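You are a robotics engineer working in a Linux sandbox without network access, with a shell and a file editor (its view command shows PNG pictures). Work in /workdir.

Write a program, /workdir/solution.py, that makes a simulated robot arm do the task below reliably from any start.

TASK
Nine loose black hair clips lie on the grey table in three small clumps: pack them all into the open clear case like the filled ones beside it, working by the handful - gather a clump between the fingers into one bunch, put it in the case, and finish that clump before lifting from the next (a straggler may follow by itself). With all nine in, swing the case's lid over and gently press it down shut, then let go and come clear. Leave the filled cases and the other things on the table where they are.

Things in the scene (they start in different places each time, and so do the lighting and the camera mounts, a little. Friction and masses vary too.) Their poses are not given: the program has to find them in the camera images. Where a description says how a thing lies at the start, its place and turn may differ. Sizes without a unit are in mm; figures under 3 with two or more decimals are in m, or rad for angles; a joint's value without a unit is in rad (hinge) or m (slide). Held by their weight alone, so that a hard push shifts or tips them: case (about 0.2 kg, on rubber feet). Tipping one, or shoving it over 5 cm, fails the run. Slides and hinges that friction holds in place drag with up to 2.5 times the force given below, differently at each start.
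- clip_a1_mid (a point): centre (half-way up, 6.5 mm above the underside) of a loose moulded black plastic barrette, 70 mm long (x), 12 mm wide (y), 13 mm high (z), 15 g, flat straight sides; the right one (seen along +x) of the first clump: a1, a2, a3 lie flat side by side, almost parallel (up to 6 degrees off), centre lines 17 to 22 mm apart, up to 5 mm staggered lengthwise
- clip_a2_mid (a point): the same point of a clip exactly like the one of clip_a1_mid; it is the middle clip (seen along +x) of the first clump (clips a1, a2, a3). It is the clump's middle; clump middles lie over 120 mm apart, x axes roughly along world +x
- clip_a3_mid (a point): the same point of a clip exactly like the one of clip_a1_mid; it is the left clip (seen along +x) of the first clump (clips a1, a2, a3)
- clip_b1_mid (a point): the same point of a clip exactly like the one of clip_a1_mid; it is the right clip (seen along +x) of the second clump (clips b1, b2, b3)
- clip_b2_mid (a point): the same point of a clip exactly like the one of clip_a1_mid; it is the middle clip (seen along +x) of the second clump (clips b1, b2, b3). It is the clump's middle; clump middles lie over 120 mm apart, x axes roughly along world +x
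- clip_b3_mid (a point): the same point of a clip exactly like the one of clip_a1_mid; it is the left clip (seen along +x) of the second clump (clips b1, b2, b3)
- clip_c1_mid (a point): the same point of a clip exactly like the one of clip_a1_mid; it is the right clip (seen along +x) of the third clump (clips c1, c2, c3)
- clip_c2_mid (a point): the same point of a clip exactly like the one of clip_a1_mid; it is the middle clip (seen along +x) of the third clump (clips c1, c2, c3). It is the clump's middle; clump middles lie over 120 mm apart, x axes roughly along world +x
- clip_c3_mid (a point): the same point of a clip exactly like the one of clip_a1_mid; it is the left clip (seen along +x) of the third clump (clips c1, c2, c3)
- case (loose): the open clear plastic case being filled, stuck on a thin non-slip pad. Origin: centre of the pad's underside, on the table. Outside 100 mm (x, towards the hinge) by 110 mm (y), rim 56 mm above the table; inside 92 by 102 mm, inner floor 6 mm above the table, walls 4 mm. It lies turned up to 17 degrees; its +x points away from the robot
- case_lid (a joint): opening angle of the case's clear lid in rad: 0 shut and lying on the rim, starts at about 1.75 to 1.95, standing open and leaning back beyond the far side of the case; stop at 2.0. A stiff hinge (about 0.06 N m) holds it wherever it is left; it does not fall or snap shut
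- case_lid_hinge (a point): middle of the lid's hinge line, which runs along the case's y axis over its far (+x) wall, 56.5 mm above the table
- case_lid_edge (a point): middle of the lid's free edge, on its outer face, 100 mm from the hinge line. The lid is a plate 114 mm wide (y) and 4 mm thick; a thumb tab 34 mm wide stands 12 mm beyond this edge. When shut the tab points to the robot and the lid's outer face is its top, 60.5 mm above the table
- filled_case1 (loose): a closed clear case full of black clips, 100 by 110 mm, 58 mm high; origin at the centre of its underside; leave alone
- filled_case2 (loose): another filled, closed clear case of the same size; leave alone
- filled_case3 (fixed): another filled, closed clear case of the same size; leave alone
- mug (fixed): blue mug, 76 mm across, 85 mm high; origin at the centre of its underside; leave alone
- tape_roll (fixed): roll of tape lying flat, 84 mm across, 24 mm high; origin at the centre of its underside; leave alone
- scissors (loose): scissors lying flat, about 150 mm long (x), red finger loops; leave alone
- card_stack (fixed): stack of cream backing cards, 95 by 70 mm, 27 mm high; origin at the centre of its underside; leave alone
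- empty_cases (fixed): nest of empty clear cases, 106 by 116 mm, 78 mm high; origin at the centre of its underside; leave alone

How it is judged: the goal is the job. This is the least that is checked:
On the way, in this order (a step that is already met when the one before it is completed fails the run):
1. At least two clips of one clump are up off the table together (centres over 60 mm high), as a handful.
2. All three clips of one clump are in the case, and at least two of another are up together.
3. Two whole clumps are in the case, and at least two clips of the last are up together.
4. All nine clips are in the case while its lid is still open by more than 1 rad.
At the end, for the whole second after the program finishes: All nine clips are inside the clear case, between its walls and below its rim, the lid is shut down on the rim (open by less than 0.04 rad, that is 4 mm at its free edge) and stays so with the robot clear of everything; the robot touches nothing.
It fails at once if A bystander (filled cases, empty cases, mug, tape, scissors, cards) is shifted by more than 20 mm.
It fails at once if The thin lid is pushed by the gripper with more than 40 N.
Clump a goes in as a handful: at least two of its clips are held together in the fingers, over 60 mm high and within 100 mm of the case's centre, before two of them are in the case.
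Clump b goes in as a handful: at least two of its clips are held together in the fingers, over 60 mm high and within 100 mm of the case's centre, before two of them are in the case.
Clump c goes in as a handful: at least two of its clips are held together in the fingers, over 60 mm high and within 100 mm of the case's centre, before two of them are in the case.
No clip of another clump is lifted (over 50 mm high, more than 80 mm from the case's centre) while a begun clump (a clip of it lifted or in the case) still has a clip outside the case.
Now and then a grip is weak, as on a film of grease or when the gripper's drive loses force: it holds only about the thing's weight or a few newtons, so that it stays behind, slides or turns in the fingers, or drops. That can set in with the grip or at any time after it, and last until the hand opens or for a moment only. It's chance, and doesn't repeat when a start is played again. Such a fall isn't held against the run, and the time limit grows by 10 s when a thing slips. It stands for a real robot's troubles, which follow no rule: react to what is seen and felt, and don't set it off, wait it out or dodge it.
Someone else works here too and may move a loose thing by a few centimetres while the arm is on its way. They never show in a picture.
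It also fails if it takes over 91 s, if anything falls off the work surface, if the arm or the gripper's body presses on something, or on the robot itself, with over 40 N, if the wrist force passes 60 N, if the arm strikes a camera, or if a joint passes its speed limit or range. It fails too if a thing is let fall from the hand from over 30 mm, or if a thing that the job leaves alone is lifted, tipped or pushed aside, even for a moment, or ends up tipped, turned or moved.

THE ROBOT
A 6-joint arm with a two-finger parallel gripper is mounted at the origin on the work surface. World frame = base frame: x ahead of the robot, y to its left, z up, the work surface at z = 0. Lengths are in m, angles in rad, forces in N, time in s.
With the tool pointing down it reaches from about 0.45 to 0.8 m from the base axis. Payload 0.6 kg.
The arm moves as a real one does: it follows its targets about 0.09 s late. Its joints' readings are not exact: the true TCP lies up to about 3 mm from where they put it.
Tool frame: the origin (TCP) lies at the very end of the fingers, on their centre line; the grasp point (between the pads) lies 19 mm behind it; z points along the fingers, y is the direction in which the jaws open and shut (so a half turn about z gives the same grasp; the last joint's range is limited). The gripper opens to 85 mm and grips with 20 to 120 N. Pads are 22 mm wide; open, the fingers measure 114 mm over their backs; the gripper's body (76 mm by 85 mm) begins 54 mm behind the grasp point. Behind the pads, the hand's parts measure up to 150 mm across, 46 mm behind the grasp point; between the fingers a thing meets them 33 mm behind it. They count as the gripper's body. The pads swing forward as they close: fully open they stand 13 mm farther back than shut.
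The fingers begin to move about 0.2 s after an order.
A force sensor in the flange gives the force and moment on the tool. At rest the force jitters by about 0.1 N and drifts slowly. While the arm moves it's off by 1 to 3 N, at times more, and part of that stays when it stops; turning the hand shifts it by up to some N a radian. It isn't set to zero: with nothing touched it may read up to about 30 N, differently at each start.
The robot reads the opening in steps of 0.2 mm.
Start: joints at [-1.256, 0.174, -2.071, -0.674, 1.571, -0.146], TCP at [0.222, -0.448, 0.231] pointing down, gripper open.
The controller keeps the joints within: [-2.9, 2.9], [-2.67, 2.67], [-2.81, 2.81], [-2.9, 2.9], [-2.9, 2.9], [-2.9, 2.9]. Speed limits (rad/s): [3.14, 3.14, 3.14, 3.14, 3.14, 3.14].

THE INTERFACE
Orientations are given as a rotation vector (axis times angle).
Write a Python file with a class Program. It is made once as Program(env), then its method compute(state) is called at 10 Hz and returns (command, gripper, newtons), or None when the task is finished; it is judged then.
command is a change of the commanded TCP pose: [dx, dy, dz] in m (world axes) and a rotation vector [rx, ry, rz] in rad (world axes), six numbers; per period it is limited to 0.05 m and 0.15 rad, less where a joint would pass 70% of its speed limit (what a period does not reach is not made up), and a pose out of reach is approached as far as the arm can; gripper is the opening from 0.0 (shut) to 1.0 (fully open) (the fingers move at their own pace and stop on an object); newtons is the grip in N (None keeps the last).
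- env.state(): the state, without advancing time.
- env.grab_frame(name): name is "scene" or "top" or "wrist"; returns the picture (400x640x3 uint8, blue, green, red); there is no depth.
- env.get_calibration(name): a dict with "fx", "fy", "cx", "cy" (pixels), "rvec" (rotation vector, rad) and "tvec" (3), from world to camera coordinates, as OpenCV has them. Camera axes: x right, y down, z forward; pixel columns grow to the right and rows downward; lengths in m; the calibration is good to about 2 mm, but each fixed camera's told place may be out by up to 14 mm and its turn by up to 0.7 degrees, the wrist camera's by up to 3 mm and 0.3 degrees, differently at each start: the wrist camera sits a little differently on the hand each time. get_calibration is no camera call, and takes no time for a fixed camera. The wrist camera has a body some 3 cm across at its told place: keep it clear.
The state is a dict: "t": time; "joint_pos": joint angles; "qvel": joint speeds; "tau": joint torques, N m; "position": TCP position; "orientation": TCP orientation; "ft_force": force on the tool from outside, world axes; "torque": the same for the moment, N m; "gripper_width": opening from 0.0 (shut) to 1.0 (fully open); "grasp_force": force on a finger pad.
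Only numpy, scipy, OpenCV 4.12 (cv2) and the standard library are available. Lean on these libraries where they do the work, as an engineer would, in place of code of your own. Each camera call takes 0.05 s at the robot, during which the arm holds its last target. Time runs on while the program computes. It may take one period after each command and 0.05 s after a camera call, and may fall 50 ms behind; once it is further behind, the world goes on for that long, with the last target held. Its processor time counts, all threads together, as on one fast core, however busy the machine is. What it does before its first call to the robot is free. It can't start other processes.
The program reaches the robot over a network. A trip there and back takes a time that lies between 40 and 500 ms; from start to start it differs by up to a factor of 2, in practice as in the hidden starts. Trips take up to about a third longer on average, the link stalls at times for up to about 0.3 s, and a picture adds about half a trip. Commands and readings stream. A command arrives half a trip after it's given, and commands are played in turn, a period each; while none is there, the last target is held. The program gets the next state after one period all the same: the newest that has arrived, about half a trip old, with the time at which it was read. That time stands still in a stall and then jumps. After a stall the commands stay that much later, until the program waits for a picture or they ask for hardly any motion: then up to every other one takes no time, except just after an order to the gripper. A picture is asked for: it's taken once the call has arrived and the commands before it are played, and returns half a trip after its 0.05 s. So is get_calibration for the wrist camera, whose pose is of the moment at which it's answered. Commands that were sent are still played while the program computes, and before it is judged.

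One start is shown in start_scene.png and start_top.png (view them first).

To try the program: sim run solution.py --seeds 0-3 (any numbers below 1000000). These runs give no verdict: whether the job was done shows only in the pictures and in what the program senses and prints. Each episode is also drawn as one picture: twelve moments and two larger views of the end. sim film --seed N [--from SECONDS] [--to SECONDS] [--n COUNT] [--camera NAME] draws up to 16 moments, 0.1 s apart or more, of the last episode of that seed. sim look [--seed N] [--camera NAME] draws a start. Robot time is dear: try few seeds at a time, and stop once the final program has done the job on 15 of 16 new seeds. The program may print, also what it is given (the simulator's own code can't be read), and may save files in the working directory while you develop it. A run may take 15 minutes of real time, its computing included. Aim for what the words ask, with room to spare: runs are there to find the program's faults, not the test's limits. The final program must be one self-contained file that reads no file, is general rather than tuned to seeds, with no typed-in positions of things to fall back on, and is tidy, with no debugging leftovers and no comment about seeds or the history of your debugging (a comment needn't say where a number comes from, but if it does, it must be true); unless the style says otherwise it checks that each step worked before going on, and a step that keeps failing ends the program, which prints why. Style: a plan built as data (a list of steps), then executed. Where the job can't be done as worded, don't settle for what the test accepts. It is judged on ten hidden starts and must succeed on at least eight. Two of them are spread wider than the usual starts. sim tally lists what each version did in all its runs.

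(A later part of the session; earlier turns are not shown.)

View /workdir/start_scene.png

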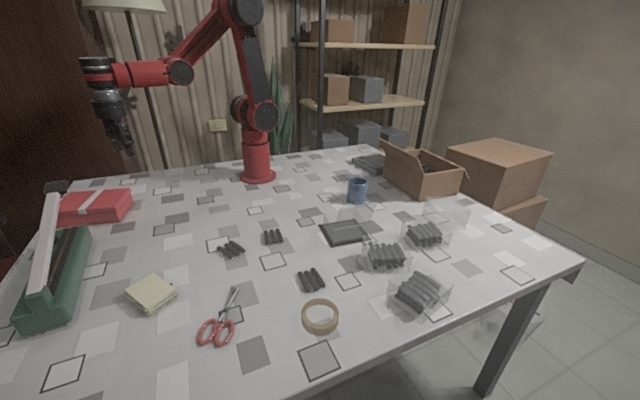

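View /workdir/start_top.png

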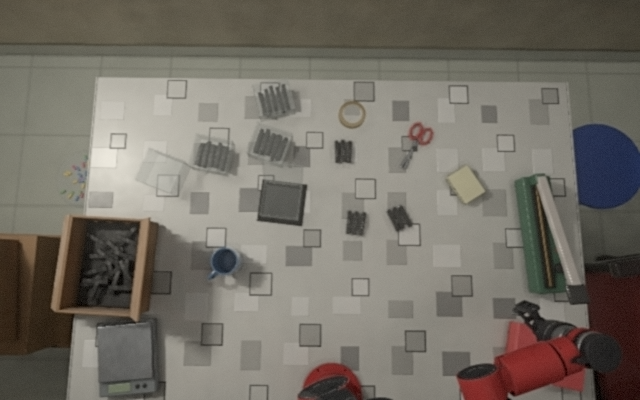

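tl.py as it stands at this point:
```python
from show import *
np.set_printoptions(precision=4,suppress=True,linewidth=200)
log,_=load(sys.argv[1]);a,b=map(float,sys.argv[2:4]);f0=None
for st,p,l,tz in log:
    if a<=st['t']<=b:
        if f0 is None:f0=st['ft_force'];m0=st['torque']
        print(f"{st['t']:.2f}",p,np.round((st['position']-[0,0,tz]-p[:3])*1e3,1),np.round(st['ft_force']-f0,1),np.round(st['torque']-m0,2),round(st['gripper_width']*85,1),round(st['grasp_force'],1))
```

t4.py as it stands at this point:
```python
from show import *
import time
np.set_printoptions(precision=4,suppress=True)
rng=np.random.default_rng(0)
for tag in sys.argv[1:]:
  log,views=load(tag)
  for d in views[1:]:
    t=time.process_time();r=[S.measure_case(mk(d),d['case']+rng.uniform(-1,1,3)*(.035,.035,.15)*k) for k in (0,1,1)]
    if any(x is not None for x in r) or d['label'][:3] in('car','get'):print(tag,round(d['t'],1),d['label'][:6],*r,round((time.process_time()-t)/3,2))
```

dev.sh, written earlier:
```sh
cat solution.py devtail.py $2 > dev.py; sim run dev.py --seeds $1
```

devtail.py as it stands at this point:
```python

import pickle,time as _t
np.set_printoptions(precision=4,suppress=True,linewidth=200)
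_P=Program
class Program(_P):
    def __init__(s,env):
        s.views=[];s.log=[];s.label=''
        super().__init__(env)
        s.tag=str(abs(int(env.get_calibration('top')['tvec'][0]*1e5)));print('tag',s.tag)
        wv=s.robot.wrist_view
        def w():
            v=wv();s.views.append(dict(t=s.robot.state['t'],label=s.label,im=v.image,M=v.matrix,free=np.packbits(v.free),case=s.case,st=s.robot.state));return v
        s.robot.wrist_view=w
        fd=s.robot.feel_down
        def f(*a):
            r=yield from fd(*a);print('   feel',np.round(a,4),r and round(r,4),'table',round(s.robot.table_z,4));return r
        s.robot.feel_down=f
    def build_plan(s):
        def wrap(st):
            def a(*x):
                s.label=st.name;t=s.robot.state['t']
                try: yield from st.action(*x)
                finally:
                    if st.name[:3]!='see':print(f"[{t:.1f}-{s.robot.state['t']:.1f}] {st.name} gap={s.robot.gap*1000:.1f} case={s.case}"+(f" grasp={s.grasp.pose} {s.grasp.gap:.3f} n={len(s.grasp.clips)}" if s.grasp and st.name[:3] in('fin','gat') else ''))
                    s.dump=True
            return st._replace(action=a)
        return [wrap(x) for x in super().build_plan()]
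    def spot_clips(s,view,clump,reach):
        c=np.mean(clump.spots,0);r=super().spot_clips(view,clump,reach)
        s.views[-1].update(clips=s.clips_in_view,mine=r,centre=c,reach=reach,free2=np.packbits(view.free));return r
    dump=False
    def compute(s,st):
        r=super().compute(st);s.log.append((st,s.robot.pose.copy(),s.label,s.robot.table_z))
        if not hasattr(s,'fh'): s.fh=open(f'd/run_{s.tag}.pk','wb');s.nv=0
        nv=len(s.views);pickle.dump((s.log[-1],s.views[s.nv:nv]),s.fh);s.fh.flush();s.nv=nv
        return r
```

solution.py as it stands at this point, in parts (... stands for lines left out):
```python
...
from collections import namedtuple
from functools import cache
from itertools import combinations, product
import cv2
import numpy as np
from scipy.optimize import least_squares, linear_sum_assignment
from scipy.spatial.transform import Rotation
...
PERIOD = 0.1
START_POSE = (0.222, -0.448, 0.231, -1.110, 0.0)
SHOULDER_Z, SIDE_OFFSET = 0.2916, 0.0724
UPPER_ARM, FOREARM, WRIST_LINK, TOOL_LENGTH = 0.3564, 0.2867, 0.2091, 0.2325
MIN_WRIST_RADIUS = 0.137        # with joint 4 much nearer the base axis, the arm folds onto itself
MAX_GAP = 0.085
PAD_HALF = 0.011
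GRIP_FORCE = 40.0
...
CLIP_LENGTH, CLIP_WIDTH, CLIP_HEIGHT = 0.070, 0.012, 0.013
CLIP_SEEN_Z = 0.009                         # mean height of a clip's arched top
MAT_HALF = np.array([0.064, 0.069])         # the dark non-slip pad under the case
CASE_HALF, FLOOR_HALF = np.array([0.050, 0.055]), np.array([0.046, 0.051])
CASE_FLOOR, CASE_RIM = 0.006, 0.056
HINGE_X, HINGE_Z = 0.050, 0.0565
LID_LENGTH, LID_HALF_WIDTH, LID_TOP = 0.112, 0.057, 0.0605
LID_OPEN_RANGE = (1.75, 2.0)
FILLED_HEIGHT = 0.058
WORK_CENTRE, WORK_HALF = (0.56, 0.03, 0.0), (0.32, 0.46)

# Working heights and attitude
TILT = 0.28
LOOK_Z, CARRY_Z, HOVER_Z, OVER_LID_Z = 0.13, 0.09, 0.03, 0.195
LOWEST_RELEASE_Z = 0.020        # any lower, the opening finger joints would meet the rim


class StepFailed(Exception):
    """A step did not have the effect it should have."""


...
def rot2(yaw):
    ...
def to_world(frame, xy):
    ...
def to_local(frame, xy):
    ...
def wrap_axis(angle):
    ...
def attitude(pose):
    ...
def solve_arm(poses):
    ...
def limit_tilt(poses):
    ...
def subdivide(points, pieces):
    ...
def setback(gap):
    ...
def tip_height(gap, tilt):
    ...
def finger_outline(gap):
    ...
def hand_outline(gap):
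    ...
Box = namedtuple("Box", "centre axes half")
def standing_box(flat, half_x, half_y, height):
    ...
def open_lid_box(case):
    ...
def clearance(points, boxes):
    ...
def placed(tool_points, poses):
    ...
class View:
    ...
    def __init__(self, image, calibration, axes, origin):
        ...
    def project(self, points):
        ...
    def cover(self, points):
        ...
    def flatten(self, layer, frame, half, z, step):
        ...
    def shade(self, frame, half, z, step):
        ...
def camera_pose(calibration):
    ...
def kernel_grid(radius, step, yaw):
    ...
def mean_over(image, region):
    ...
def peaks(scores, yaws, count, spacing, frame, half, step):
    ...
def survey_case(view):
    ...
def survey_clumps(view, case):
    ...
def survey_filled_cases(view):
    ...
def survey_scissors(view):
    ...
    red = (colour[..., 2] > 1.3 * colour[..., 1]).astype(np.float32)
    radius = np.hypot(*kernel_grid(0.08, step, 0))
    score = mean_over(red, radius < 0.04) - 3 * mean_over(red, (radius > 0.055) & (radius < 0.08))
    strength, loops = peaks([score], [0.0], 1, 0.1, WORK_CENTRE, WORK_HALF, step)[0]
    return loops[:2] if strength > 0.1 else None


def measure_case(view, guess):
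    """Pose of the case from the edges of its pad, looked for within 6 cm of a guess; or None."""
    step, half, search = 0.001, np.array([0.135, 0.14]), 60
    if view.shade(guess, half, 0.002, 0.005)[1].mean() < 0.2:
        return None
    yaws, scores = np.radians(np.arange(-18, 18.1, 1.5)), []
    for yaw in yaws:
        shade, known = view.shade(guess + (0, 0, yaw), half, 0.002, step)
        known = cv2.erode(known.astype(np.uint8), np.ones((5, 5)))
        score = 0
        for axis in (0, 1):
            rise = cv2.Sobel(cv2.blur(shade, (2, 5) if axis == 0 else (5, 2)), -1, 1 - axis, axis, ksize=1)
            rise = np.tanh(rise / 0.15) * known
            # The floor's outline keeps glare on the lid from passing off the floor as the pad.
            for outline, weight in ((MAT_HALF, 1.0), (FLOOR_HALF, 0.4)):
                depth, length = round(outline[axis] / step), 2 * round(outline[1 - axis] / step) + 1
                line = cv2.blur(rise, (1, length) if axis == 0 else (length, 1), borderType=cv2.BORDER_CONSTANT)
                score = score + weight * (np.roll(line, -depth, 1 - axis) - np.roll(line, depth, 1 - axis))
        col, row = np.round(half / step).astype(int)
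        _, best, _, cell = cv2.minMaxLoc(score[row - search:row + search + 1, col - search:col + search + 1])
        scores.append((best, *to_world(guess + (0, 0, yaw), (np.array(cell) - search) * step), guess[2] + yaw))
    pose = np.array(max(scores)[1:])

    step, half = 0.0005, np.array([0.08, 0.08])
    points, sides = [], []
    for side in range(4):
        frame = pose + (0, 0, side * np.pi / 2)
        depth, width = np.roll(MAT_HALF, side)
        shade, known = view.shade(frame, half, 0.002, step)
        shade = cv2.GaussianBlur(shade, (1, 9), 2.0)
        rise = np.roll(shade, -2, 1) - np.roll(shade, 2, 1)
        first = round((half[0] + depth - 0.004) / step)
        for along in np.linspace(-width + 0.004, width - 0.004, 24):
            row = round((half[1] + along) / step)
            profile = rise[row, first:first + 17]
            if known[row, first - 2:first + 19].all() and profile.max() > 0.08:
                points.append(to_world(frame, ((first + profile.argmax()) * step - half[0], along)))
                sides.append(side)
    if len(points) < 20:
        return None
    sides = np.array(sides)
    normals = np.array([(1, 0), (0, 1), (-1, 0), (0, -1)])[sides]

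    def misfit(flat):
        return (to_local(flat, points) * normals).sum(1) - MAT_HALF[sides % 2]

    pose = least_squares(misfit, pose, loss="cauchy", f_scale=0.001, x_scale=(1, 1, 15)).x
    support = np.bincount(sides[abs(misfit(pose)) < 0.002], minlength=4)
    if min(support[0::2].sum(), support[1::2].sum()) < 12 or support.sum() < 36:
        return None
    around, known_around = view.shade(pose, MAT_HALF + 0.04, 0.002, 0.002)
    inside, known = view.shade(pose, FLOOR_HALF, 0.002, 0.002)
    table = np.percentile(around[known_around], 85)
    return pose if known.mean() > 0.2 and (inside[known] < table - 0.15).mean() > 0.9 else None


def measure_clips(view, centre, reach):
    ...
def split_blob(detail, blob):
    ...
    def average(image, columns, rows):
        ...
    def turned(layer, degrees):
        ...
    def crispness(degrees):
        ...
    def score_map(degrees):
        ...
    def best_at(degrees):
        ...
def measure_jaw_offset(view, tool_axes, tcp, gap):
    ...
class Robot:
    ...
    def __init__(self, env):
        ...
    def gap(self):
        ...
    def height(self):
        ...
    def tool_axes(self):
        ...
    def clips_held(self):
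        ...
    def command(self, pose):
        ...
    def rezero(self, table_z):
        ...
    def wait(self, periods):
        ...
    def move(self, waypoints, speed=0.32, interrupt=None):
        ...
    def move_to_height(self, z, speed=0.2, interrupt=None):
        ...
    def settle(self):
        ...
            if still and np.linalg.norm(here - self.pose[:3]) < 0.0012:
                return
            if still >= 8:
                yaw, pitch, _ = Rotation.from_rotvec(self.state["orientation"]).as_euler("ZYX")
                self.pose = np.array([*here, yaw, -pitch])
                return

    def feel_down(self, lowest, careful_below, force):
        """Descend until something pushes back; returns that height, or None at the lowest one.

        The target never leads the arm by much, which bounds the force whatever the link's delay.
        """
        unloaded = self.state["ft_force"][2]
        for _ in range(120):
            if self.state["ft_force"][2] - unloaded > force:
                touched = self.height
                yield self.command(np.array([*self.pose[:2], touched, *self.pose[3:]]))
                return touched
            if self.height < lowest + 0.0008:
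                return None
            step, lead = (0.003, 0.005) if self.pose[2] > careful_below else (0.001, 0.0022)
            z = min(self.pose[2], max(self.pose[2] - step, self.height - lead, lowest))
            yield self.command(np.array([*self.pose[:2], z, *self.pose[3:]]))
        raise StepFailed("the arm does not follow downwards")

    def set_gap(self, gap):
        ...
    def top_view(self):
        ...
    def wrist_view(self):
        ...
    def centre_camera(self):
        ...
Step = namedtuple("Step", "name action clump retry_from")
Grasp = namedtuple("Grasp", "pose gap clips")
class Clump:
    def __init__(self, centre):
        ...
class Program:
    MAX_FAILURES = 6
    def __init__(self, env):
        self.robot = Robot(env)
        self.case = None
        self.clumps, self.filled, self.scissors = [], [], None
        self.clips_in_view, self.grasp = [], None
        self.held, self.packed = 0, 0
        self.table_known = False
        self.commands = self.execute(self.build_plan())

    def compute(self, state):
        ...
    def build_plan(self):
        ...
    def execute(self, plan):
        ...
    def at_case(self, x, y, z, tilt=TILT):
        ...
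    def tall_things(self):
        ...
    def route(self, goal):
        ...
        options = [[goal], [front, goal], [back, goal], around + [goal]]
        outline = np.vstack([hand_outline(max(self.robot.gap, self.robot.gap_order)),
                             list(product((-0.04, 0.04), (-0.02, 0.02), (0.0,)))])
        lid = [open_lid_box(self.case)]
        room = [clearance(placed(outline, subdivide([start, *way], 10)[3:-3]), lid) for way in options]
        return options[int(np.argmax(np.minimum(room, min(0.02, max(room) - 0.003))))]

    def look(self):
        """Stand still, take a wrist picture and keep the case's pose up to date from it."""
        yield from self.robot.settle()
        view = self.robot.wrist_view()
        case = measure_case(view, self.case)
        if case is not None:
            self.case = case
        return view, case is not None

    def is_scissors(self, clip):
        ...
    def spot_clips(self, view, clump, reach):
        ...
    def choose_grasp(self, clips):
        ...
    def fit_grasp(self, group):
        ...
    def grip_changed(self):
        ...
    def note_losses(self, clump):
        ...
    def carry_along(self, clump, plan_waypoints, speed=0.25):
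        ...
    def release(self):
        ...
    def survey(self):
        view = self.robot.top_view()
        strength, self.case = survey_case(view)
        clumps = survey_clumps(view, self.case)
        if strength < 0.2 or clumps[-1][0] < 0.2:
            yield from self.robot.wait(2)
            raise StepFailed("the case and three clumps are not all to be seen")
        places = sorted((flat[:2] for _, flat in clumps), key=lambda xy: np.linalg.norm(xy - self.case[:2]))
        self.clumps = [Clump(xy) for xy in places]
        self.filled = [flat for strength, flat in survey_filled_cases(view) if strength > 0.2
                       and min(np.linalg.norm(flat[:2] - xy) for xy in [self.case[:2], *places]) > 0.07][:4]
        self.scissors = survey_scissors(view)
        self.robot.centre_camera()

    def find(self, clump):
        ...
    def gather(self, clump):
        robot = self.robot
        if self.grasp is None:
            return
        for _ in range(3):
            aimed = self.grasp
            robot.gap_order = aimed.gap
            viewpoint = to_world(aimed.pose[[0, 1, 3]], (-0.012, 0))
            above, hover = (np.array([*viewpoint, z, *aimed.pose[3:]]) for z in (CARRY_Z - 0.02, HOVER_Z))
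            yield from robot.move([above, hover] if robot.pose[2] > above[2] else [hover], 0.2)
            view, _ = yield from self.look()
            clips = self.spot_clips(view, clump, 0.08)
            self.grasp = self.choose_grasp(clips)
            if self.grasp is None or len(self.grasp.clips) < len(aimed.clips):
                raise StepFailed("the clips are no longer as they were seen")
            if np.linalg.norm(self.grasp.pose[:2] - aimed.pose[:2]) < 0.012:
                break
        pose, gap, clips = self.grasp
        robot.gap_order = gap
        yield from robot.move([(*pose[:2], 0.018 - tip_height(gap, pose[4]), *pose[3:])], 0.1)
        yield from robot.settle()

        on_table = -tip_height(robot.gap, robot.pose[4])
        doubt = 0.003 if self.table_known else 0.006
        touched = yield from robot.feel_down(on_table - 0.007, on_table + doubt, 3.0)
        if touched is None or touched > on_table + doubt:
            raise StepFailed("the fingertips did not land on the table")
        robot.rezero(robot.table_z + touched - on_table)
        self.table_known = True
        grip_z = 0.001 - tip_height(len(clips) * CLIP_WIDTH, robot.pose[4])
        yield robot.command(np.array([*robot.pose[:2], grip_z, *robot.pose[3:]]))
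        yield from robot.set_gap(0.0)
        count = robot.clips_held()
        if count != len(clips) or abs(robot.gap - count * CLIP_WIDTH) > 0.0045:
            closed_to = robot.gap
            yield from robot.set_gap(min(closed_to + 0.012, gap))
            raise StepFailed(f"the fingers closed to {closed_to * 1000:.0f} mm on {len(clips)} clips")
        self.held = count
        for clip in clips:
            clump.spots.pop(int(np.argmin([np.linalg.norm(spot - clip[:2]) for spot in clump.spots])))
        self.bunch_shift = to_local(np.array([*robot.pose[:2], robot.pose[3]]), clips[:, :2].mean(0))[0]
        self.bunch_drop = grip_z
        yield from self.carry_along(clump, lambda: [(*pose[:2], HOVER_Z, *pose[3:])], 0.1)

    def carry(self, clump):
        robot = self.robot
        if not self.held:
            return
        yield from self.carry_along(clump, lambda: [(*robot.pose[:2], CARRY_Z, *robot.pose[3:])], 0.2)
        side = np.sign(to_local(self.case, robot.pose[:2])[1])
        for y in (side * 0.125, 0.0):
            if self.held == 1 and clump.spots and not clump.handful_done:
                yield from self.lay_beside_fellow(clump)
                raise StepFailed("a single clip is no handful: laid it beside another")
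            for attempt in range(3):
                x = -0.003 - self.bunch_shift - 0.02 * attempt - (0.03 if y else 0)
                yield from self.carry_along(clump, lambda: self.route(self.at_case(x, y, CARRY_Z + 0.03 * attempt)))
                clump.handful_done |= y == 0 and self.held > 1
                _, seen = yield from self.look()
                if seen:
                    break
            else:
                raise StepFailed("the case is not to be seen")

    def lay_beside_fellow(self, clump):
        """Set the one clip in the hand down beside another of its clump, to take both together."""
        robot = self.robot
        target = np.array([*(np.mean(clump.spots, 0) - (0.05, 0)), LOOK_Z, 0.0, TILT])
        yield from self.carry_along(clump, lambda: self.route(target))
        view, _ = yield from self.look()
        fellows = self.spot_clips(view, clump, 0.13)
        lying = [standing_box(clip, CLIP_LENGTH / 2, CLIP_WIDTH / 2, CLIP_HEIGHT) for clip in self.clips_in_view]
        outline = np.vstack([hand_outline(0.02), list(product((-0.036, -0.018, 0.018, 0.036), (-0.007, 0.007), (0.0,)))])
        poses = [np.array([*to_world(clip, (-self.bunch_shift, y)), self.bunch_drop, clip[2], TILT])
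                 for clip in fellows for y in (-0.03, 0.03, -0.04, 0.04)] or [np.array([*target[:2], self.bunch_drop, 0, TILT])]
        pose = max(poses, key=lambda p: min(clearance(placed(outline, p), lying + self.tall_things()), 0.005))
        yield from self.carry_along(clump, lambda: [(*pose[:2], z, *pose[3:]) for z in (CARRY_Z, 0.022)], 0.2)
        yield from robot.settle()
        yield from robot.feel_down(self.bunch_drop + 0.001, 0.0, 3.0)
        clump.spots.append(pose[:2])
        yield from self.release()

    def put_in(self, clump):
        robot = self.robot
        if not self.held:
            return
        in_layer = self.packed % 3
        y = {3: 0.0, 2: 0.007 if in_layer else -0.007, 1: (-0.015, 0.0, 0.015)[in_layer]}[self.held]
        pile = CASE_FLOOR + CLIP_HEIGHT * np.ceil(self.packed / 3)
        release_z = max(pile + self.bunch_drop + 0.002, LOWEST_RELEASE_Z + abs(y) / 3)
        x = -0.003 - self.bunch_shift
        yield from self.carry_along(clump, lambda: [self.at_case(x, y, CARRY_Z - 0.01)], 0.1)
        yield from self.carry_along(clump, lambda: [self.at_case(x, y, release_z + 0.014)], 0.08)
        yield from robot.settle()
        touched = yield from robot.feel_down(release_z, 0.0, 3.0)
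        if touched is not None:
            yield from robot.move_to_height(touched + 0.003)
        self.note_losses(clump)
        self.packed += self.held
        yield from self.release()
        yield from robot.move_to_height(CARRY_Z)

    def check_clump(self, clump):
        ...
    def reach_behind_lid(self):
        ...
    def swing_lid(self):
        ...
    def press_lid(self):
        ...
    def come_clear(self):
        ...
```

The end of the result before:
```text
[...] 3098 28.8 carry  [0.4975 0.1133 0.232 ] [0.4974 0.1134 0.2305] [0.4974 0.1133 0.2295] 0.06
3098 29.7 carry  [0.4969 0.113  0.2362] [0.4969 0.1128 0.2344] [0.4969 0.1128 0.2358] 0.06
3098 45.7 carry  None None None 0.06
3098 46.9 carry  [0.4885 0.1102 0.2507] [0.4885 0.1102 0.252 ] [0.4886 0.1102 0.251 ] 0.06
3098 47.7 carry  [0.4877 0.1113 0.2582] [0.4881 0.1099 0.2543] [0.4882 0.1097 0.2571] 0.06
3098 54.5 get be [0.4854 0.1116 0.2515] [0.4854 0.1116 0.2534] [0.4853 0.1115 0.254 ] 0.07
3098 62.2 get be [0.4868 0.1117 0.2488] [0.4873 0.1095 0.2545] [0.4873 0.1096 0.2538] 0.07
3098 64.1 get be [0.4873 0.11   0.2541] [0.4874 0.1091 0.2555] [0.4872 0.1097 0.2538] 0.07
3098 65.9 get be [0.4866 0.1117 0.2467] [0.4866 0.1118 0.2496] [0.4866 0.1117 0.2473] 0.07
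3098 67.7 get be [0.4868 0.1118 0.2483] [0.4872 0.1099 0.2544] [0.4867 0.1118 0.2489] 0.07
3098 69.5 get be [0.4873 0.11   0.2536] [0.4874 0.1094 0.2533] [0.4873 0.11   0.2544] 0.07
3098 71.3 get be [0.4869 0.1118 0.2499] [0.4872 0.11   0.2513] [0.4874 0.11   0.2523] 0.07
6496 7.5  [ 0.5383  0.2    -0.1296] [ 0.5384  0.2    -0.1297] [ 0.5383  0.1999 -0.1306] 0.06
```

```bash
cd /workdir; sim film --seed 1 --from 49.5 --to 53 --n 12 --camera wrist; python3 tl.py 7961 49.2 55
```

View /workdir/pics/part_0_1.png

```text
picture: /workdir/pics/part_1_1.png
49.23 [0.5283 0.2394 0.149  0.0937 0.    ] [-0.5 -0.3  1.3] [0. 0. 0.] [0. 0. 0.] 0.0 0.0
49.33 [0.5264 0.2392 0.149  0.0937 0.    ] [1.6 0.  0.1] [-0.1 -0.4 -0.3] [ 0.    0.01 -0.  ] 0.0 0.0
49.42 [0.5225 0.2388 0.1489 0.0937 0.    ] [6.  0.6 0.8] [ 0.3 -0.6  0.6] [ 0.   -0.01 -0.01] 0.0 0.0
49.53 [0.5167 0.2383 0.1487 0.0937 0.    ] [10.9  0.9  0.3] [ 0.9 -0.3  0.1] [-0.   -0.02 -0.  ] 0.0 0.0
49.62 [0.5109 0.2377 0.1486 0.0937 0.    ] [14.1  1.2  0.1] [-0.4 -0.4  0.4] [-0.01 -0.01 -0.  ] 0.0 0.0
49.73 [0.5051 0.2372 0.1485 0.0937 0.    ] [15.2  1.3  0.5] [ 0.4 -1.3  0.2] [-0.01 -0.01 -0.01] 0.0 0.0
49.83 [0.4993 0.2366 0.1483 0.0937 0.    ] [15.1  1.4  0.6] [ 0.1 -0.6 -0.1] [-0.01 -0.01 -0.02] 0.0 0.0
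49.92 [0.4935 0.2361 0.1482 0.0937 0.    ] [15.6  1.5  0.8] [-0.3 -0.2  0.5] [ 0.  0. -0.] 0.0 0.0
50.03 [0.4877 0.2356 0.148  0.0937 0.    ] [16.4  1.6  2.1] [2.2 0.5 2.2] [ 0.03 -0.35  0.  ] 0.0 1.0
50.13 [0.4819 0.235  0.1479 0.0937 0.    ] [16.3  1.6  2. ] [ 1.7 -0.5  1.7] [ 0.05 -0.32 -0.01] 0.0 0.9
50.23 [0.4761 0.2345 0.1478 0.0937 0.    ] [15.5  1.4  1.1] [ 1.7 -0.5  1.4] [ 0.05 -0.27 -0.01] 0.0 0.8
50.33 [0.4703 0.2339 0.1476 0.0937 0.    ] [15.4  1.4  1. ] [1.3 0.1 1.6] [ 0.05 -0.25  0.  ] 0.0 0.7
50.43 [0.4646 0.2334 0.1471 0.0937 0.    ] [15.2  1.4  1.3] [1.5 0.4 2. ] [ 0.03 -0.22 -0.02] 0.0 0.6
50.53 [0.4589 0.2328 0.146  0.0937 0.    ] [15.   1.4  2.1] [ 1.8 -0.3  1.6] [ 0.03 -0.21 -0.01] 0.0 0.6
50.63 [0.4534 0.2323 0.1443 0.0937 0.    ] [14.8  1.4  3.6] [ 1.7 -0.1  1.8] [ 0.05 -0.25 -0.02] 0.0 0.7
50.73 [0.448  0.2318 0.1422 0.0937 0.    ] [15.2  1.5  5.3] [ 1.1 -0.6  2.4] [ 0.03 -0.25 -0.01] 0.0 0.7
50.83 [0.4427 0.2313 0.1398 0.0937 0.    ] [14.8  1.4  6.3] [1.7 0.1 1.8] [ 0.03 -0.22 -0.  ] 0.0 0.7
50.93 [0.4376 0.2308 0.137  0.0937 0.    ] [13.8  1.3  7. ] [1.7 0.6 2.4] [ 0.04 -0.21 -0.01] 0.0 0.7
51.03 [0.4328 0.2304 0.1339 0.0937 0.    ] [13.3  1.3  7.9] [ 0.6 -0.   2.2] [ 0.04 -0.18 -0.  ] 0.0 0.7
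51.13 [0.4281 0.23   0.1304 0.0937 0.    ] [12.8  1.2  8.8] [0.9 0.3 1.9] [ 0.03 -0.16 -0.01] 0.0 0.7
51.23 [0.4237 0.2295 0.1267 0.0937 0.    ] [12.3  1.2 10.1] [0.6 0.  1.7] [ 0.02 -0.12 -0.  ] 0.0 0.7
51.33 [0.4193 0.2291 0.1228 0.0937 0.    ] [12.2  1.2 11.1] [ 0.5 -0.1  2.5] [ 0.02 -0.12 -0.01] 0.0 0.7
51.43 [0.415  0.2287 0.119  0.0937 0.    ] [11.7  1.2 10.9] [ 0.6 -0.   2.4] [ 0.03 -0.08 -0.  ] 0.0 0.7
51.53 [0.4107 0.2283 0.1151 0.0937 0.    ] [11.5  1.1 10.8] [ 1.  -1.1  2.2] [ 0.02 -0.06 -0.01] 0.0 0.7
51.62 [0.4066 0.2279 0.111  0.0937 0.    ] [11.9  1.2 11.6] [-0.1 -0.   2.5] [ 0.04 -0.04 -0.01] 0.0 0.7
51.73 [0.4028 0.2276 0.1066 0.0937 0.    ] [10.6  1.  11.4] [0.1 0.1 2.3] [ 0.03 -0.    0.  ] 0.0 0.7
51.83 [0.3993 0.2272 0.1019 0.0937 0.    ] [ 9.9  1.  12. ] [-0.  -0.4  3.2] [ 0.03  0.02 -0.  ] 0.0 0.7
51.93 [0.3962 0.227  0.097  0.0937 0.    ] [ 9.   0.9 12.7] [-0.6  0.1  2.1] [ 0.03  0.05 -0.  ] 0.0 0.7
52.03 [0.3934 0.2267 0.0919 0.0937 0.    ] [ 8.   0.9 13.3] [-0.6 -0.2  2.8] [ 0.05  0.09 -0.01] -0.0 0.7
52.13 [0.391  0.2265 0.0866 0.0937 0.    ] [ 7.1  0.8 13.8] [-0.5 -0.3  2.1] [ 0.05  0.09 -0.  ] -0.0 0.7
52.23 [0.3895 0.2263 0.083  0.0937 0.    ] [ 5.6  0.7 12.4] [-0.6 -0.4  2.2] [ 0.06  0.13 -0.02] -0.0 0.7
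52.33 [0.3888 0.2263 0.0812 0.0937 0.    ] [3.6 0.5 9. ] [-0.7 -0.1  2. ] [ 0.08  0.16 -0.  ] -0.0 0.7
52.42 [0.3888 0.2263 0.0812 0.0937 0.    ] [1.6 0.3 4.5] [0.  0.7 1.4] [ 0.17 -0.01 -0.01] -0.0 0.6
52.52 [0.3888 0.2263 0.0812 0.0937 0.    ] [0.5 0.1 1.7] [0.3 0.6 1.5] [ 0.21 -0.1  -0.01] -0.0 0.6
52.63 [0.3888 0.2263 0.0782 0.0937 0.    ] [0.1 0.1 3.3] [0.6 0.3 1.5] [ 0.22 -0.13 -0.01] -0.0 0.6
52.73 [0.3888 0.2263 0.0766 0.0937 0.    ] [ 0.1 -0.   5. ] [0.3 0.8 1.1] [ 0.17 -0.09 -0.01] -0.0 0.4
52.83 [0.3888 0.2263 0.0758 0.0937 0.    ] [0.2 0.1 5. ] [-0.8  0.   2.6] [ 0.03  0.2  -0.01] -0.0 0.7
52.93 [0.3888 0.2263 0.0728 0.0937 0.    ] [-0.4 -0.1  5. ] [-1.   0.4  1.7] [ 0.11  0.2  -0.01] -0.0 0.6
53.03 [0.3888 0.2263 0.0713 0.0937 0.    ] [-0.5 -0.2  5. ] [-1.4  0.3  1.7] [ 0.03  0.21 -0.01] -0.0 0.6
53.13 [0.3888 0.2263 0.0702 0.0937 0.    ] [ 0.1 -0.1  5. ] [-1.2 -0.   2.5] [-0.03  0.21 -0.  ] 0.0 0.7
53.23 [0.3888 0.2263 0.0674 0.0937 0.    ] [-0.3 -0.2  5. ] [-0.8  0.2  1.3] [0.04 0.23 0.  ] -0.0 0.7
53.33 [0.3888 0.2263 0.0674 0.0937 0.    ] [-0.3 -0.2  3.5] [-1.2 -0.1  2. ] [ 0.01  0.23 -0.01] -0.0 0.7
53.43 [0.3888 0.2263 0.0674 0.0937 0.    ] [ 0.1 -0.1  2.2] [-1.8 -0.6  2.3] [-0.04  0.24 -0.  ] 0.0 0.7
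53.53 [0.3888 0.2263 0.0664 0.0937 0.    ] [-0.1 -0.2  1.2] [-0.8  0.3  1.6] [ 0.06  0.12 -0.  ] -0.0 0.6
53.63 [0.3888 0.2263 0.0654 0.0937 0.    ] [-0.1 -0.2  2.2] [-1.   0.1  1.5] [ 0.04  0.17 -0.01] -0.0 0.5
53.73 [0.3888 0.2263 0.0653 0.0937 0.    ] [-0.  -0.1  2.2] [-1.5 -0.3  2.1] [-0.03  0.25  0.  ] 0.0 0.7
53.78 [0.3888 0.2263 0.0648 0.0937 0.    ] [-0.1 -0.1  2.2] [-1.5 -0.3  1.8] [-0.02  0.24 -0.01] -0.0 0.7
53.93 [0.3888 0.2263 0.0638 0.0937 0.    ] [-0.2 -0.2  1.8] [-1.3 -0.4  1.7] [-0.    0.25 -0.01] -0.0 0.7
54.03 [0.3888 0.2263 0.0632 0.0937 0.    ] [-0.1 -0.1  2.2] [-1.7 -0.8  1.9] [-0.03  0.27 -0.01] -0.0 0.7
54.13 [0.3888 0.2263 0.0627 0.0937 0.    ] [-0.  -0.1  2.2] [-1.6 -0.5  1.9] [-0.04  0.27 -0.01] 0.0 0.7
54.23 [0.3888 0.2263 0.0617 0.0937 0.    ] [-0.1 -0.1  2.2] [-1.8 -0.5  1.9] [-0.04  0.26 -0.01] 0.0 0.7
54.33 [0.3888 0.2263 0.061  0.0937 0.    ] [-0.2 -0.1  2.2] [-1.4 -0.6  1.9] [-0.06  0.29 -0.01] 0.0 0.7
54.42 [0.3888 0.2263 0.0606 0.0937 0.    ] [-0.  -0.1  2.2] [-1.9 -0.8  2.2] [-0.07  0.27 -0.  ] 0.0 0.7
54.53 [0.3888 0.2263 0.06   0.0937 0.    ] [ 0.1 -0.   2.2] [-3.3 -1.5  5.4] [-0.23  0.65 -0.01] 0.0 2.7
54.63 [0.3888 0.2263 0.0621 0.0937 0.    ] [0.5 0.1 0. ] [-4.3 -2.2  9.3] [-0.34  0.88 -0.02] 0.0 4.6
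54.73 [0.3888 0.2263 0.0684 0.0937 0.    ] [ 0.9  0.3 -6.4] [-5.2 -2.4 11.7] [-0.41  1.03 -0.02] 0.0 5.7
54.83 [0.3888 0.2263 0.0811 0.0937 0.    ] [  0.9   0.3 -19. ] [-3.1 -1.8  8.6] [-0.22  0.62 -0.01] 0.0 4.4
54.93 [0.3888 0.2263 0.1001 0.0937 0.    ] [ -1.1  -0.6 -37.2] [-0.7 -1.2 -1.7] [-0.05  0.06  0.  ] 0.0 0.0
```

```text
The path /workdir/pics/part_0_1.png does not exist. Please provide a valid path.
```

View /workdir/pics/part_1_1.png

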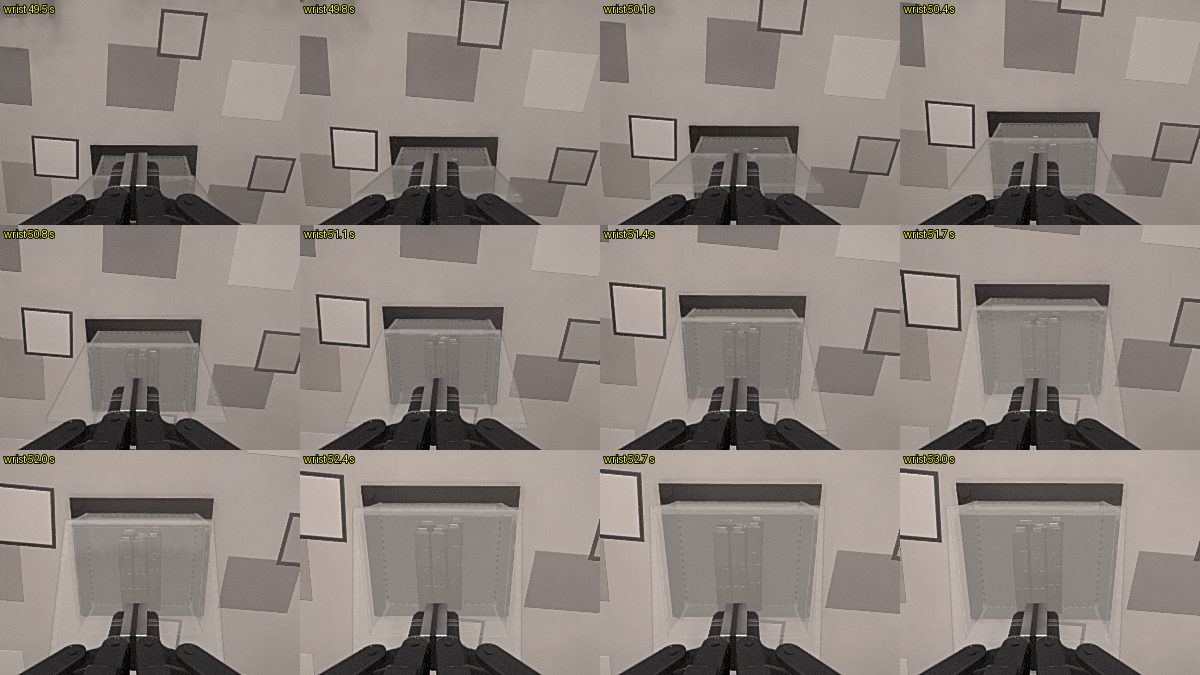

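```bash
cd /workdir; python3 - <<'E'
s=open('solution.py').read()
def rep(a,b):
    global s
    assert s.count(a)==1,(s.count(a),a)
    s=s.replace(a,b)
rep("""    if view.shade(guess, half, 0.002, 0.005)[1].mean() < 0.2:
        return None
""","""    shade, known = view.shade(guess, half, 0.002, 0.005)
    if known.mean() < 0.2:
        return None
    table = np.percentile(shade[known], 85)
""")
rep("""        score = 0
        for axis""","""        dark = np.clip((table - 0.45 - shade) / 0.3, 0, 1).astype(np.float32) * known
        inner, outer = (cv2.boxFilter(dark, -1, tuple(2 * round(h / step) + 1 for h in MAT_HALF + margin),
                                      normalize=False, borderType=cv2.BORDER_CONSTANT) for margin in (0.003, 0.013))
        score = (inner - outer) / 1200          # beyond the pad there should be bright table
        for axis""")
rep("support.sum() < 36","support.sum() < 30")
rep("""    around, known_around = view.shade(pose, MAT_HALF + 0.04, 0.002, 0.002)
""","")
rep("""    table = np.percentile(around[known_around], 85)
""","")
rep('''def measure_case(''','''def measure_survey_error(top, wrist, centre):
    """What to add to places seen by the top camera, found by matching the table in both pictures."""
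    step, frame, half, search = 0.002, np.array([*centre, 0.0]), np.array([0.11, 0.18]), 0.04
    patch, known = wrist.shade(frame, half, 0.0, step)
    match = cv2.matchTemplate(top.shade(frame, half + search, 0.0, step)[0], cv2.GaussianBlur(patch, (5, 5), 0),
                              cv2.TM_CCOEFF_NORMED, mask=cv2.erode(known.astype(np.uint8), np.ones((5, 5))))
    _, quality, _, cell = cv2.minMaxLoc(match)
    return search - np.array(cell) * step if quality > 0.6 else np.zeros(2)


def measure_case(''')
rep("""    def look(self):
        \"\"\"Stand still, take a wrist picture and keep the case's pose up to date from it.\"\"\"
        yield from self.robot.settle()
        view = self.robot.wrist_view()
""","""    def correct_survey(self, view):
        \"\"\"Shift all that the top camera saw onto the wrist camera's more exact view.\"\"\"
        error = measure_survey_error(self.top, view, self.robot.pose[:2] + (0.04, 0))
        self.top = None
        for flat in [self.case, *self.filled]:
            flat[:2] += error
        for clump in self.clumps:
            clump.spots = [spot + error for spot in clump.spots]
        if self.scissors is not None:
            self.scissors = self.scissors + error

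    def look(self):
        \"\"\"Stand still, take a wrist picture and keep the case's pose up to date from it.\"\"\"
        yield from self.robot.settle()
        view = self.robot.wrist_view()
        if self.top is not None:
            self.correct_survey(view)
""")
rep("""        view = self.robot.top_view()
""","""        view = self.top = self.robot.top_view()
""")
rep("""        self.case = None
""","""        self.top, self.case = None, None
""")
rep("""        self.held, self.packed = 0, 0
""","""        self.held, self.packed = 0, 0
        self.bunch_shift, self.bunch_drop = 0.0, 0.0    # how far the held clips lie ahead of and below the TCP
""")
rep("def feel_down(self, lowest, careful_below, force):","def feel_down(self, lowest, careful_below, force, interrupt=None):")
rep("""            if self.height < lowest + 0.0008:
                return None
            step, lead = (0.003, 0.005)""","""            if self.height < lowest + 0.001 or interrupt and interrupt():
                return None
            step, lead = (0.003, 0.006)""")
a=s.index("        side = np.sign(to_local(self.case, robot.pose[:2])[1])");b=s.index("    def lay_beside_fellow")
s=s[:a]+'''        side = np.sign(to_local(self.case, robot.pose[:2])[1])
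        for x, y in ((-0.04, side * 0.14), (PLACE_X - self.bunch_shift, 0.0)):
            for attempt in range(4):
                if self.held == 1 and clump.spots and not clump.handful_done:
                    yield from self.lay_beside_fellow(clump)
                    raise StepFailed("a single clip is no handful: laid it beside another")
                z = CARRY_Z + 0.025 * attempt
                yield from self.carry_along(clump, lambda: self.route(self.at_case(x, y, z)))
                clump.handful_done |= y == 0 and self.held > 1
                expected = self.case
                _, seen = yield from self.look()
                if seen and (y or np.linalg.norm(self.case[:2] - expected[:2]) < 0.008):
                    break
            else:
                raise StepFailed("the case is not to be seen")

'''+s[b:]
a=s.index("        x = -0.003 - self.bunch_shift\n");b=s.index("        self.packed += self.held")
s=s[:a]+'''        for _ in range(3):
            yield from self.carry_along(
                clump, lambda: [self.at_case(PLACE_X - self.bunch_shift, y, CASE_RIM + 0.014)], 0.1)
            yield from robot.settle()
            touched = yield from robot.feel_down(release_z, release_z + 0.002, 3.0, self.grip_changed)
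            self.note_losses(clump)
            if touched is None and robot.height > release_z + 0.002:
                continue
            if touched is None or touched - self.bunch_drop < CASE_RIM - 0.008:
                break
            print(f"{robot.state['t']:.1f} s: the clips met something at the height of the rim")
            yield from robot.move_to_height(LOOK_Z)
            yield from self.look()
        else:
            raise StepFailed("the clips do not go down into the case")
        if touched is not None:
            yield from robot.move_to_height(touched + 0.002)
'''+s[b:]
rep("LOWEST_RELEASE_Z =","PLACE_X = -0.001                # where along the case's x axis the clips' middles are put\nLOWEST_RELEASE_Z =")
open('solution.py','w').write(s)
d=open('devtail.py').read()
d=d.replace("np.round(a,4)","np.round(a[:3],4)").replace("    dump=False","""    def correct_survey(s,v):
        c=s.case.copy();super().correct_survey(v);print('survey err',s.case-c,'cam',s.robot.camera_origin)
    dump=False""")
open('devtail.py','w').write(d)
E
python3 t4.py 7961 3098 6496| head -17;  bash dev.sh 6,36,39,34
```

```text
7961 10.9 carry  [0.3948 0.2596 0.0773] [0.4003 0.2599 0.0847] None 0.08
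7961 12.1 carry  [0.4049 0.2282 0.0866] [0.4048 0.228  0.0879] [0.4048 0.2281 0.0886] 0.09
7961 25.7 carry  [0.4029 0.2272 0.0923] [0.403  0.2273 0.0898] [0.4031 0.2273 0.0902] 0.08
7961 27.1 carry  [0.4045 0.228  0.091 ] [0.4046 0.228  0.0893] [0.4048 0.228  0.0905] 0.09
7961 41.6 carry  [0.4031 0.2273 0.0939] [0.4032 0.2273 0.0901] [0.4031 0.2273 0.0934] 0.08
7961 42.9 carry  [0.4047 0.2281 0.0882] [0.4047 0.2279 0.0898] [0.4047 0.2281 0.0888] 0.09
7961 47.8 get be [0.4037 0.2278 0.0935] [0.4037 0.2278 0.0903] [0.4037 0.2278 0.0912] 0.09
3098 10.7 carry  [0.4966 0.1138 0.2375] [0.4963 0.1137 0.2387] [0.4966 0.1138 0.2386] 0.08
3098 11.8 carry  [0.4981 0.1135 0.2317] [0.498  0.1135 0.2307] [0.498  0.1135 0.2309] 0.08
3098 12.6 carry  [0.4979 0.1131 0.2337] [0.4975 0.1146 0.2349] [0.4978 0.1129 0.2342] 0.08
3098 27.6 carry  [0.4963 0.1138 0.2335] [0.4964 0.1138 0.2345] [0.4964 0.1138 0.2321] 0.08
3098 28.8 carry  [0.4975 0.1133 0.232 ] [0.4974 0.1134 0.2305] [0.4974 0.1133 0.2295] 0.08
3098 29.7 carry  [0.4969 0.113  0.2362] [0.4969 0.1128 0.2344] [0.4969 0.1128 0.2358] 0.08
3098 45.7 carry  None None None 0.08
3098 46.9 carry  [0.4885 0.1102 0.2507] [0.4885 0.1102 0.252 ] [0.4886 0.1102 0.251 ] 0.09
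3098 47.7 carry  [0.4877 0.1113 0.2582] [0.4881 0.1099 0.2543] [0.4882 0.1097 0.2571] 0.09
3098 54.5 get be [0.4854 0.1116 0.2515] [0.4854 0.1116 0.2534] [0.4853 0.1115 0.254 ] 0.09
seed 6: stopped at 15.08 s: the program stopped with an error, or used up its computing time (15.08 s, 0.95 s of it while the program computed)
  peaks (forces smoothed over 0.04 s; joint_speed as a share of its limit): {'wrist_N': 13.32, 'joint_speed': 0.24}
  printed:
    numpy/_core/fromnumeric.py:3860: RuntimeWarning: Mean of empty slice.
      return _methods._mean(a, axis=axis, dtype=dtype,
    numpy/_core/_methods.py:144: RuntimeWarning: invalid value encountered in scalar divide
      ret = ret.dtype.type(ret / rcount)
    Traceback (most recent call last):
      File "/workdir/dev.py", line 1060, in compute
        r=super().compute(st);s.log.append((st,s.robot.pose.copy(),s.label,s.robot.table_z))
      File "/workdir/dev.py", line 641, in compute
        command = next(self.commands, None)
      File "/workdir/dev.py", line 668, in execute
        yield from step.action() if step.clump is None else step.action(self.clumps[step.clump])
      File "/workdir/dev.py", line 1047, in a
        try: yield from st.action(*x)
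             ^^^^^^^^^^^^^^^^^^^^^^^^
      File "/workdir/dev.py", line 855, in find
        yield from robot.move(self.route(np.array([*(np.mean(clump.spots, 0) - (0.02, 0)), z, yaw, TILT])))
      File "/workdir/dev.py", line 515, in move
        path = limit_tilt(subdivide([self.pose, *waypoints], 8))
      File "/workdir/dev.py", line 100, in limit_tilt
        short = np.maximum(MIN_WRIST_RADIUS - solve_arm(poses)[1], 0)
                                              ~~~~~~~~~^^^^^^^
      File "/workdir/dev.py", line 86, in solve_arm
        pitch, roll, spin = (Rotation.from_euler("z", -q1[:, None]) * tool
                             ~~~~~~~~~~~~~~~~~~~~~~~~~~~~~~~~~~~~~~~^~~~~~
      File "scipy/spatial/transform/_rotation.pyx", line 2692, in scipy.spatial.transform._rotation.Rotation.__mul__
      File "scipy/spatial/transform/_rotation.pyx", line 870, in scipy.spatial.transform._rotation.Rotation.__init__
    ValueError: Found zero norm quaternions in `quat`.
    tag 3098
    [0.0-0.5] survey the table gap=84.9 case=[0.496 0.11  0.2  ]
    survey err [-0.002  0.004  0.   ] cam [ 0.0844  0.0056 -0.1416]
    [0.5-2.8] find the clips gap=70.0 case=[0.494 0.114 0.2  ] grasp=[ 0.5418 -0.1056 -0.0037  0.0814  0.28  ] 0.067 n=3
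       feel [-0.0107  0.0023  3.    ] -0.0065 table 0.0
    [2.8-8.9] gather a handful gap=34.5 case=[0.494 0.114 0.2  ] grasp=[ 0.5428 -0.1058 -0.0037  0.0814  0.28  ] 0.067 n=3
    [8.9-15.0] carry it over the case gap=34.5 case=[0.4968 0.1141 0.2314]
    15.0 s, clump 1: carry it over the case: the case is not to be seen
    [15.0-15.0] find the clips gap=34.5 case=[0.4968 0.1141 0.2314] grasp=[ 0.5428 -0.1058 -0.0037  0.0814  0.28  ] 0.067 n=3
seed 36: stopped at 14.58 s: the program stopped with an error, or used up its computing time (14.58 s, 0.68 s of it while the program computed)
  peaks (forces smoothed over 0.04 s; joint_speed as a share of its limit): {'wrist_N': 12.19, 'joint_speed': 0.39}
  printed:
    numpy/_core/fromnumeric.py:3860: RuntimeWarning: Mean of empty slice.
      return _methods._mean(a, axis=axis, dtype=dtype,
    numpy/_core/_methods.py:144: RuntimeWarning: invalid value encountered in scalar divide
      ret = ret.dtype.type(ret / rcount)
    Traceback (most recent call last):
      File "/workdir/dev.py", line 1060, in compute
        r=super().compute(st);s.log.append((st,s.robot.pose.copy(),s.label,s.robot.table_z))
      File "/workdir/dev.py", line 641, in compute
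        command = next(self.commands, None)
      File "/workdir/dev.py", line 668, in execute
        yield from step.action() if step.clump is None else step.action(self.clumps[step.clump])
      File "/workdir/dev.py", line 1047, in a
        try: yield from st.action(*x)
             ^^^^^^^^^^^^^^^^^^^^^^^^
      File "/workdir/dev.py", line 855, in find
        yield from robot.move(self.route(np.array([*(np.mean(clump.spots, 0) - (0.02, 0)), z, yaw, TILT])))
      File "/workdir/dev.py", line 515, in move
        path = limit_tilt(subdivide([self.pose, *waypoints], 8))
      File "/workdir/dev.py", line 100, in limit_tilt
        short = np.maximum(MIN_WRIST_RADIUS - solve_arm(poses)[1], 0)
                                              ~~~~~~~~~^^^^^^^
      File "/workdir/dev.py", line 86, in solve_arm
        pitch, roll, spin = (Rotation.from_euler("z", -q1[:, None]) * tool
                             ~~~~~~~~~~~~~~~~~~~~~~~~~~~~~~~~~~~~~~~^~~~~~
      File "scipy/spatial/transform/_rotation.pyx", line 2692, in scipy.spatial.transform._rotation.Rotation.__mul__
      File "scipy/spatial/transform/_rotation.pyx", line 870, in scipy.spatial.transform._rotation.Rotation.__init__
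    ValueError: Found zero norm quaternions in `quat`.
    tag 1919
    [0.0-0.5] survey the table gap=84.9 case=[ 0.412  0.178 -0.2  ]
    survey err [0.002 0.008 0.   ] cam [ 0.0844  0.0054 -0.1415]
    [0.5-2.3] find the clips gap=70.0 case=[ 0.414  0.186 -0.2  ] grasp=[ 0.4115 -0.1753 -0.0031 -0.1455  0.28  ] 0.065 n=3
       feel [-0.0101  0.0029  3.    ] -0.0055 table 0.0
    [2.3-8.0] gather a handful gap=34.5 case=[ 0.414  0.186 -0.2  ] grasp=[ 0.4118 -0.1755 -0.0031 -0.1397  0.28  ] 0.065 n=3
    [8.0-14.6] carry it over the case gap=34.5 case=[ 0.4125  0.1811 -0.1809]
    14.6 s, clump 1: carry it over the case: the case is not to be seen
    [14.6-14.6] find the clips gap=34.5 case=[ 0.4125  0.1811 -0.1809] grasp=[ 0.4118 -0.1755 -0.0031 -0.1397  0.28  ] 0.065 n=3
seed 39: stopped at 33.47 s: the program stopped with an error, or used up its computing time (33.47 s, 1.3 s of it while the program computed)
  peaks (forces smoothed over 0.04 s; joint_speed as a share of its limit): {'wrist_N': 14.22, 'joint_speed': 0.25}
  printed:
    numpy/_core/fromnumeric.py:3860: RuntimeWarning: Mean of empty slice.
      return _methods._mean(a, axis=axis, dtype=dtype,
    numpy/_core/_methods.py:144: RuntimeWarning: invalid value encountered in scalar divide
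      ret = ret.dtype.type(ret / rcount)
    Traceback (most recent call last):
      File "/workdir/dev.py", line 1060, in compute
        r=super().compute(st);s.log.append((st,s.robot.pose.copy(),s.label,s.robot.table_z))
      File "/workdir/dev.py", line 641, in compute
        command = next(self.commands, None)
      File "/workdir/dev.py", line 668, in execute
        yield from step.action() if step.clump is None else step.action(self.clumps[step.clump])
      File "/workdir/dev.py", line 1047, in a
        try: yield from st.action(*x)
             ^^^^^^^^^^^^^^^^^^^^^^^^
      File "/workdir/dev.py", line 855, in find
        yield from robot.move(self.route(np.array([*(np.mean(clump.spots, 0) - (0.02, 0)), z, yaw, TILT])))
      File "/workdir/dev.py", line 515, in move
        path = limit_tilt(subdivide([self.pose, *waypoints], 8))
      File "/workdir/dev.py", line 100, in limit_tilt
        short = np.maximum(MIN_WRIST_RADIUS - solve_arm(poses)[1], 0)
                                              ~~~~~~~~~^^^^^^^
      File "/workdir/dev.py", line 86, in solve_arm
        pitch, roll, spin = (Rotation.from_euler("z", -q1[:, None]) * tool
                             ~~~~~~~~~~~~~~~~~~~~~~~~~~~~~~~~~~~~~~~^~~~~~
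      File "scipy/spatial/transform/_rotation.pyx", line 2692, in scipy.spatial.transform._rotation.Rotation.__mul__
      File "scipy/spatial/transform/_rotation.pyx", line 870, in scipy.spatial.transform._rotation.Rotation.__init__
    ValueError: Found zero norm quaternions in `quat`.
    tag 4287
    [0.1-0.6] survey the table gap=84.9 case=[0.496 0.214 0.1  ]
    survey err [-0.004  0.002  0.   ] cam [ 0.0844  0.0052 -0.1415]
    [0.6-3.5] find the clips gap=70.0 case=[0.4963 0.2148 0.0976] grasp=[ 0.5529  0.0852 -0.0038  0.1338  0.28  ] 0.067 n=3
       feel [-0.0106  0.0024  3.    ] -0.0063 table 0.0
    [3.5-9.5] gather a handful gap=34.3 case=[0.4963 0.2148 0.0976] grasp=[ 0.5533  0.085  -0.0036  0.1222  0.28  ] 0.067 n=3
    [9.5-12.8] carry it over the case gap=34.3 case=[0.4972 0.2169 0.0975]
       feel [0.02  0.022 3.   ] None table -0.0028
    [12.8-18.7] put it in gap=40.3 case=[0.4972 0.2169 0.0975]
    [18.7-21.0] find the clips gap=70.0 case=[0.4972 0.2169 0.0975] grasp=[ 0.5109 -0.1675 -0.0033 -0.1572  0.28  ] 0.066 n=3
       feel [-0.0105 -0.0005  3.    ] -0.0035 table -0.0028
    [21.0-26.5] gather a handful gap=34.5 case=[0.4972 0.2169 0.0975] grasp=[ 0.5116 -0.1681 -0.0034 -0.1688  0.28  ] 0.066 n=3
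    [26.5-33.4] carry it over the case gap=34.5 case=[0.4945 0.2152 0.0998]
    33.4 s, clump 2: carry it over the case: the case is not to be seen
    [33.4-33.4] find the clips gap=34.5 case=[0.4945 0.2152 0.0998] grasp=[ 0.5116 -0.1681 -0.0034 -0.1688  0.28  ] 0.066 n=3
seed 34: stopped at 15.72 s: the program stopped with an error, or used up its computing time (15.72 s, 0.85 s of it while the program computed)
  peaks (forces smoothed over 0.04 s; joint_speed as a share of its limit): {'wrist_N': 14.35, 'joint_speed': 0.44}
  printed:
    numpy/_core/fromnumeric.py:3860: RuntimeWarning: Mean of empty slice.
      return _methods._mean(a, axis=axis, dtype=dtype,
    numpy/_core/_methods.py:144: RuntimeWarning: invalid value encountered in scalar divide
      ret = ret.dtype.type(ret / rcount)
    Traceback (most recent call last):
      File "/workdir/dev.py", line 1060, in compute
        r=super().compute(st);s.log.append((st,s.robot.pose.copy(),s.label,s.robot.table_z))
      File "/workdir/dev.py", line 641, in compute
        command = next(self.commands, None)
      File "/workdir/dev.py", line 668, in execute
        yield from step.action() if step.clump is None else step.action(self.clumps[step.clump])
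      File "/workdir/dev.py", line 1047, in a
        try: yield from st.action(*x)
             ^^^^^^^^^^^^^^^^^^^^^^^^
      File "/workdir/dev.py", line 855, in find
        yield from robot.move(self.route(np.array([*(np.mean(clump.spots, 0) - (0.02, 0)), z, yaw, TILT])))
      File "/workdir/dev.py", line 515, in move
        path = limit_tilt(subdivide([self.pose, *waypoints], 8))
      File "/workdir/dev.py", line 100, in limit_tilt
        short = np.maximum(MIN_WRIST_RADIUS - solve_arm(poses)[1], 0)
                                              ~~~~~~~~~^^^^^^^
      File "/workdir/dev.py", line 86, in solve_arm
        pitch, roll, spin = (Rotation.from_euler("z", -q1[:, None]) * tool
                             ~~~~~~~~~~~~~~~~~~~~~~~~~~~~~~~~~~~~~~~^~~~~~
      File "scipy/spatial/transform/_rotation.pyx", line 2692, in scipy.spatial.transform._rotation.Rotation.__mul__
      File "scipy/spatial/transform/_rotation.pyx", line 870, in scipy.spatial.transform._rotation.Rotation.__init__
    ValueError: Found zero norm quaternions in `quat`.
    tag 3030
    [0.0-0.5] survey the table gap=84.9 case=[ 0.524  0.194 -0.3  ]
    survey err [-0.002  0.008  0.   ] cam [ 0.0844  0.0076 -0.1415]
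    [0.5-3.1] find the clips gap=70.0 case=[ 0.5239  0.2024 -0.2897] grasp=[ 0.4551  0.0991 -0.0032  0.1513  0.28  ] 0.065 n=3
       feel [-0.0103  0.0027  3.    ] -0.0058 table 0.0
    [3.1-9.4] gather a handful gap=34.3 case=[ 0.5243  0.2023 -0.2905] grasp=[ 0.4554  0.099  -0.0032  0.1571  0.28  ] 0.065 n=3
    [9.4-15.7] carry it over the case gap=34.3 case=[ 0.5239  0.2035 -0.2862]
    15.7 s, clump 1: carry it over the case: the case is not to be seen
    [15.7-15.7] find the clips gap=34.3 case=[ 0.5239  0.2035 -0.2862] grasp=[ 0.4554  0.099  -0.0032  0.1571  0.28  ] 0.065 n=3
seed 6 drawn, picture: /workdir/pics/film_16_6.png
seed 34 drawn, picture: /workdir/pics/film_16_34.png
seed 36 drawn, picture: /workdir/pics/film_16_36.png
seed 39 drawn, picture: /workdir/pics/film_16_39.png
4 run
```

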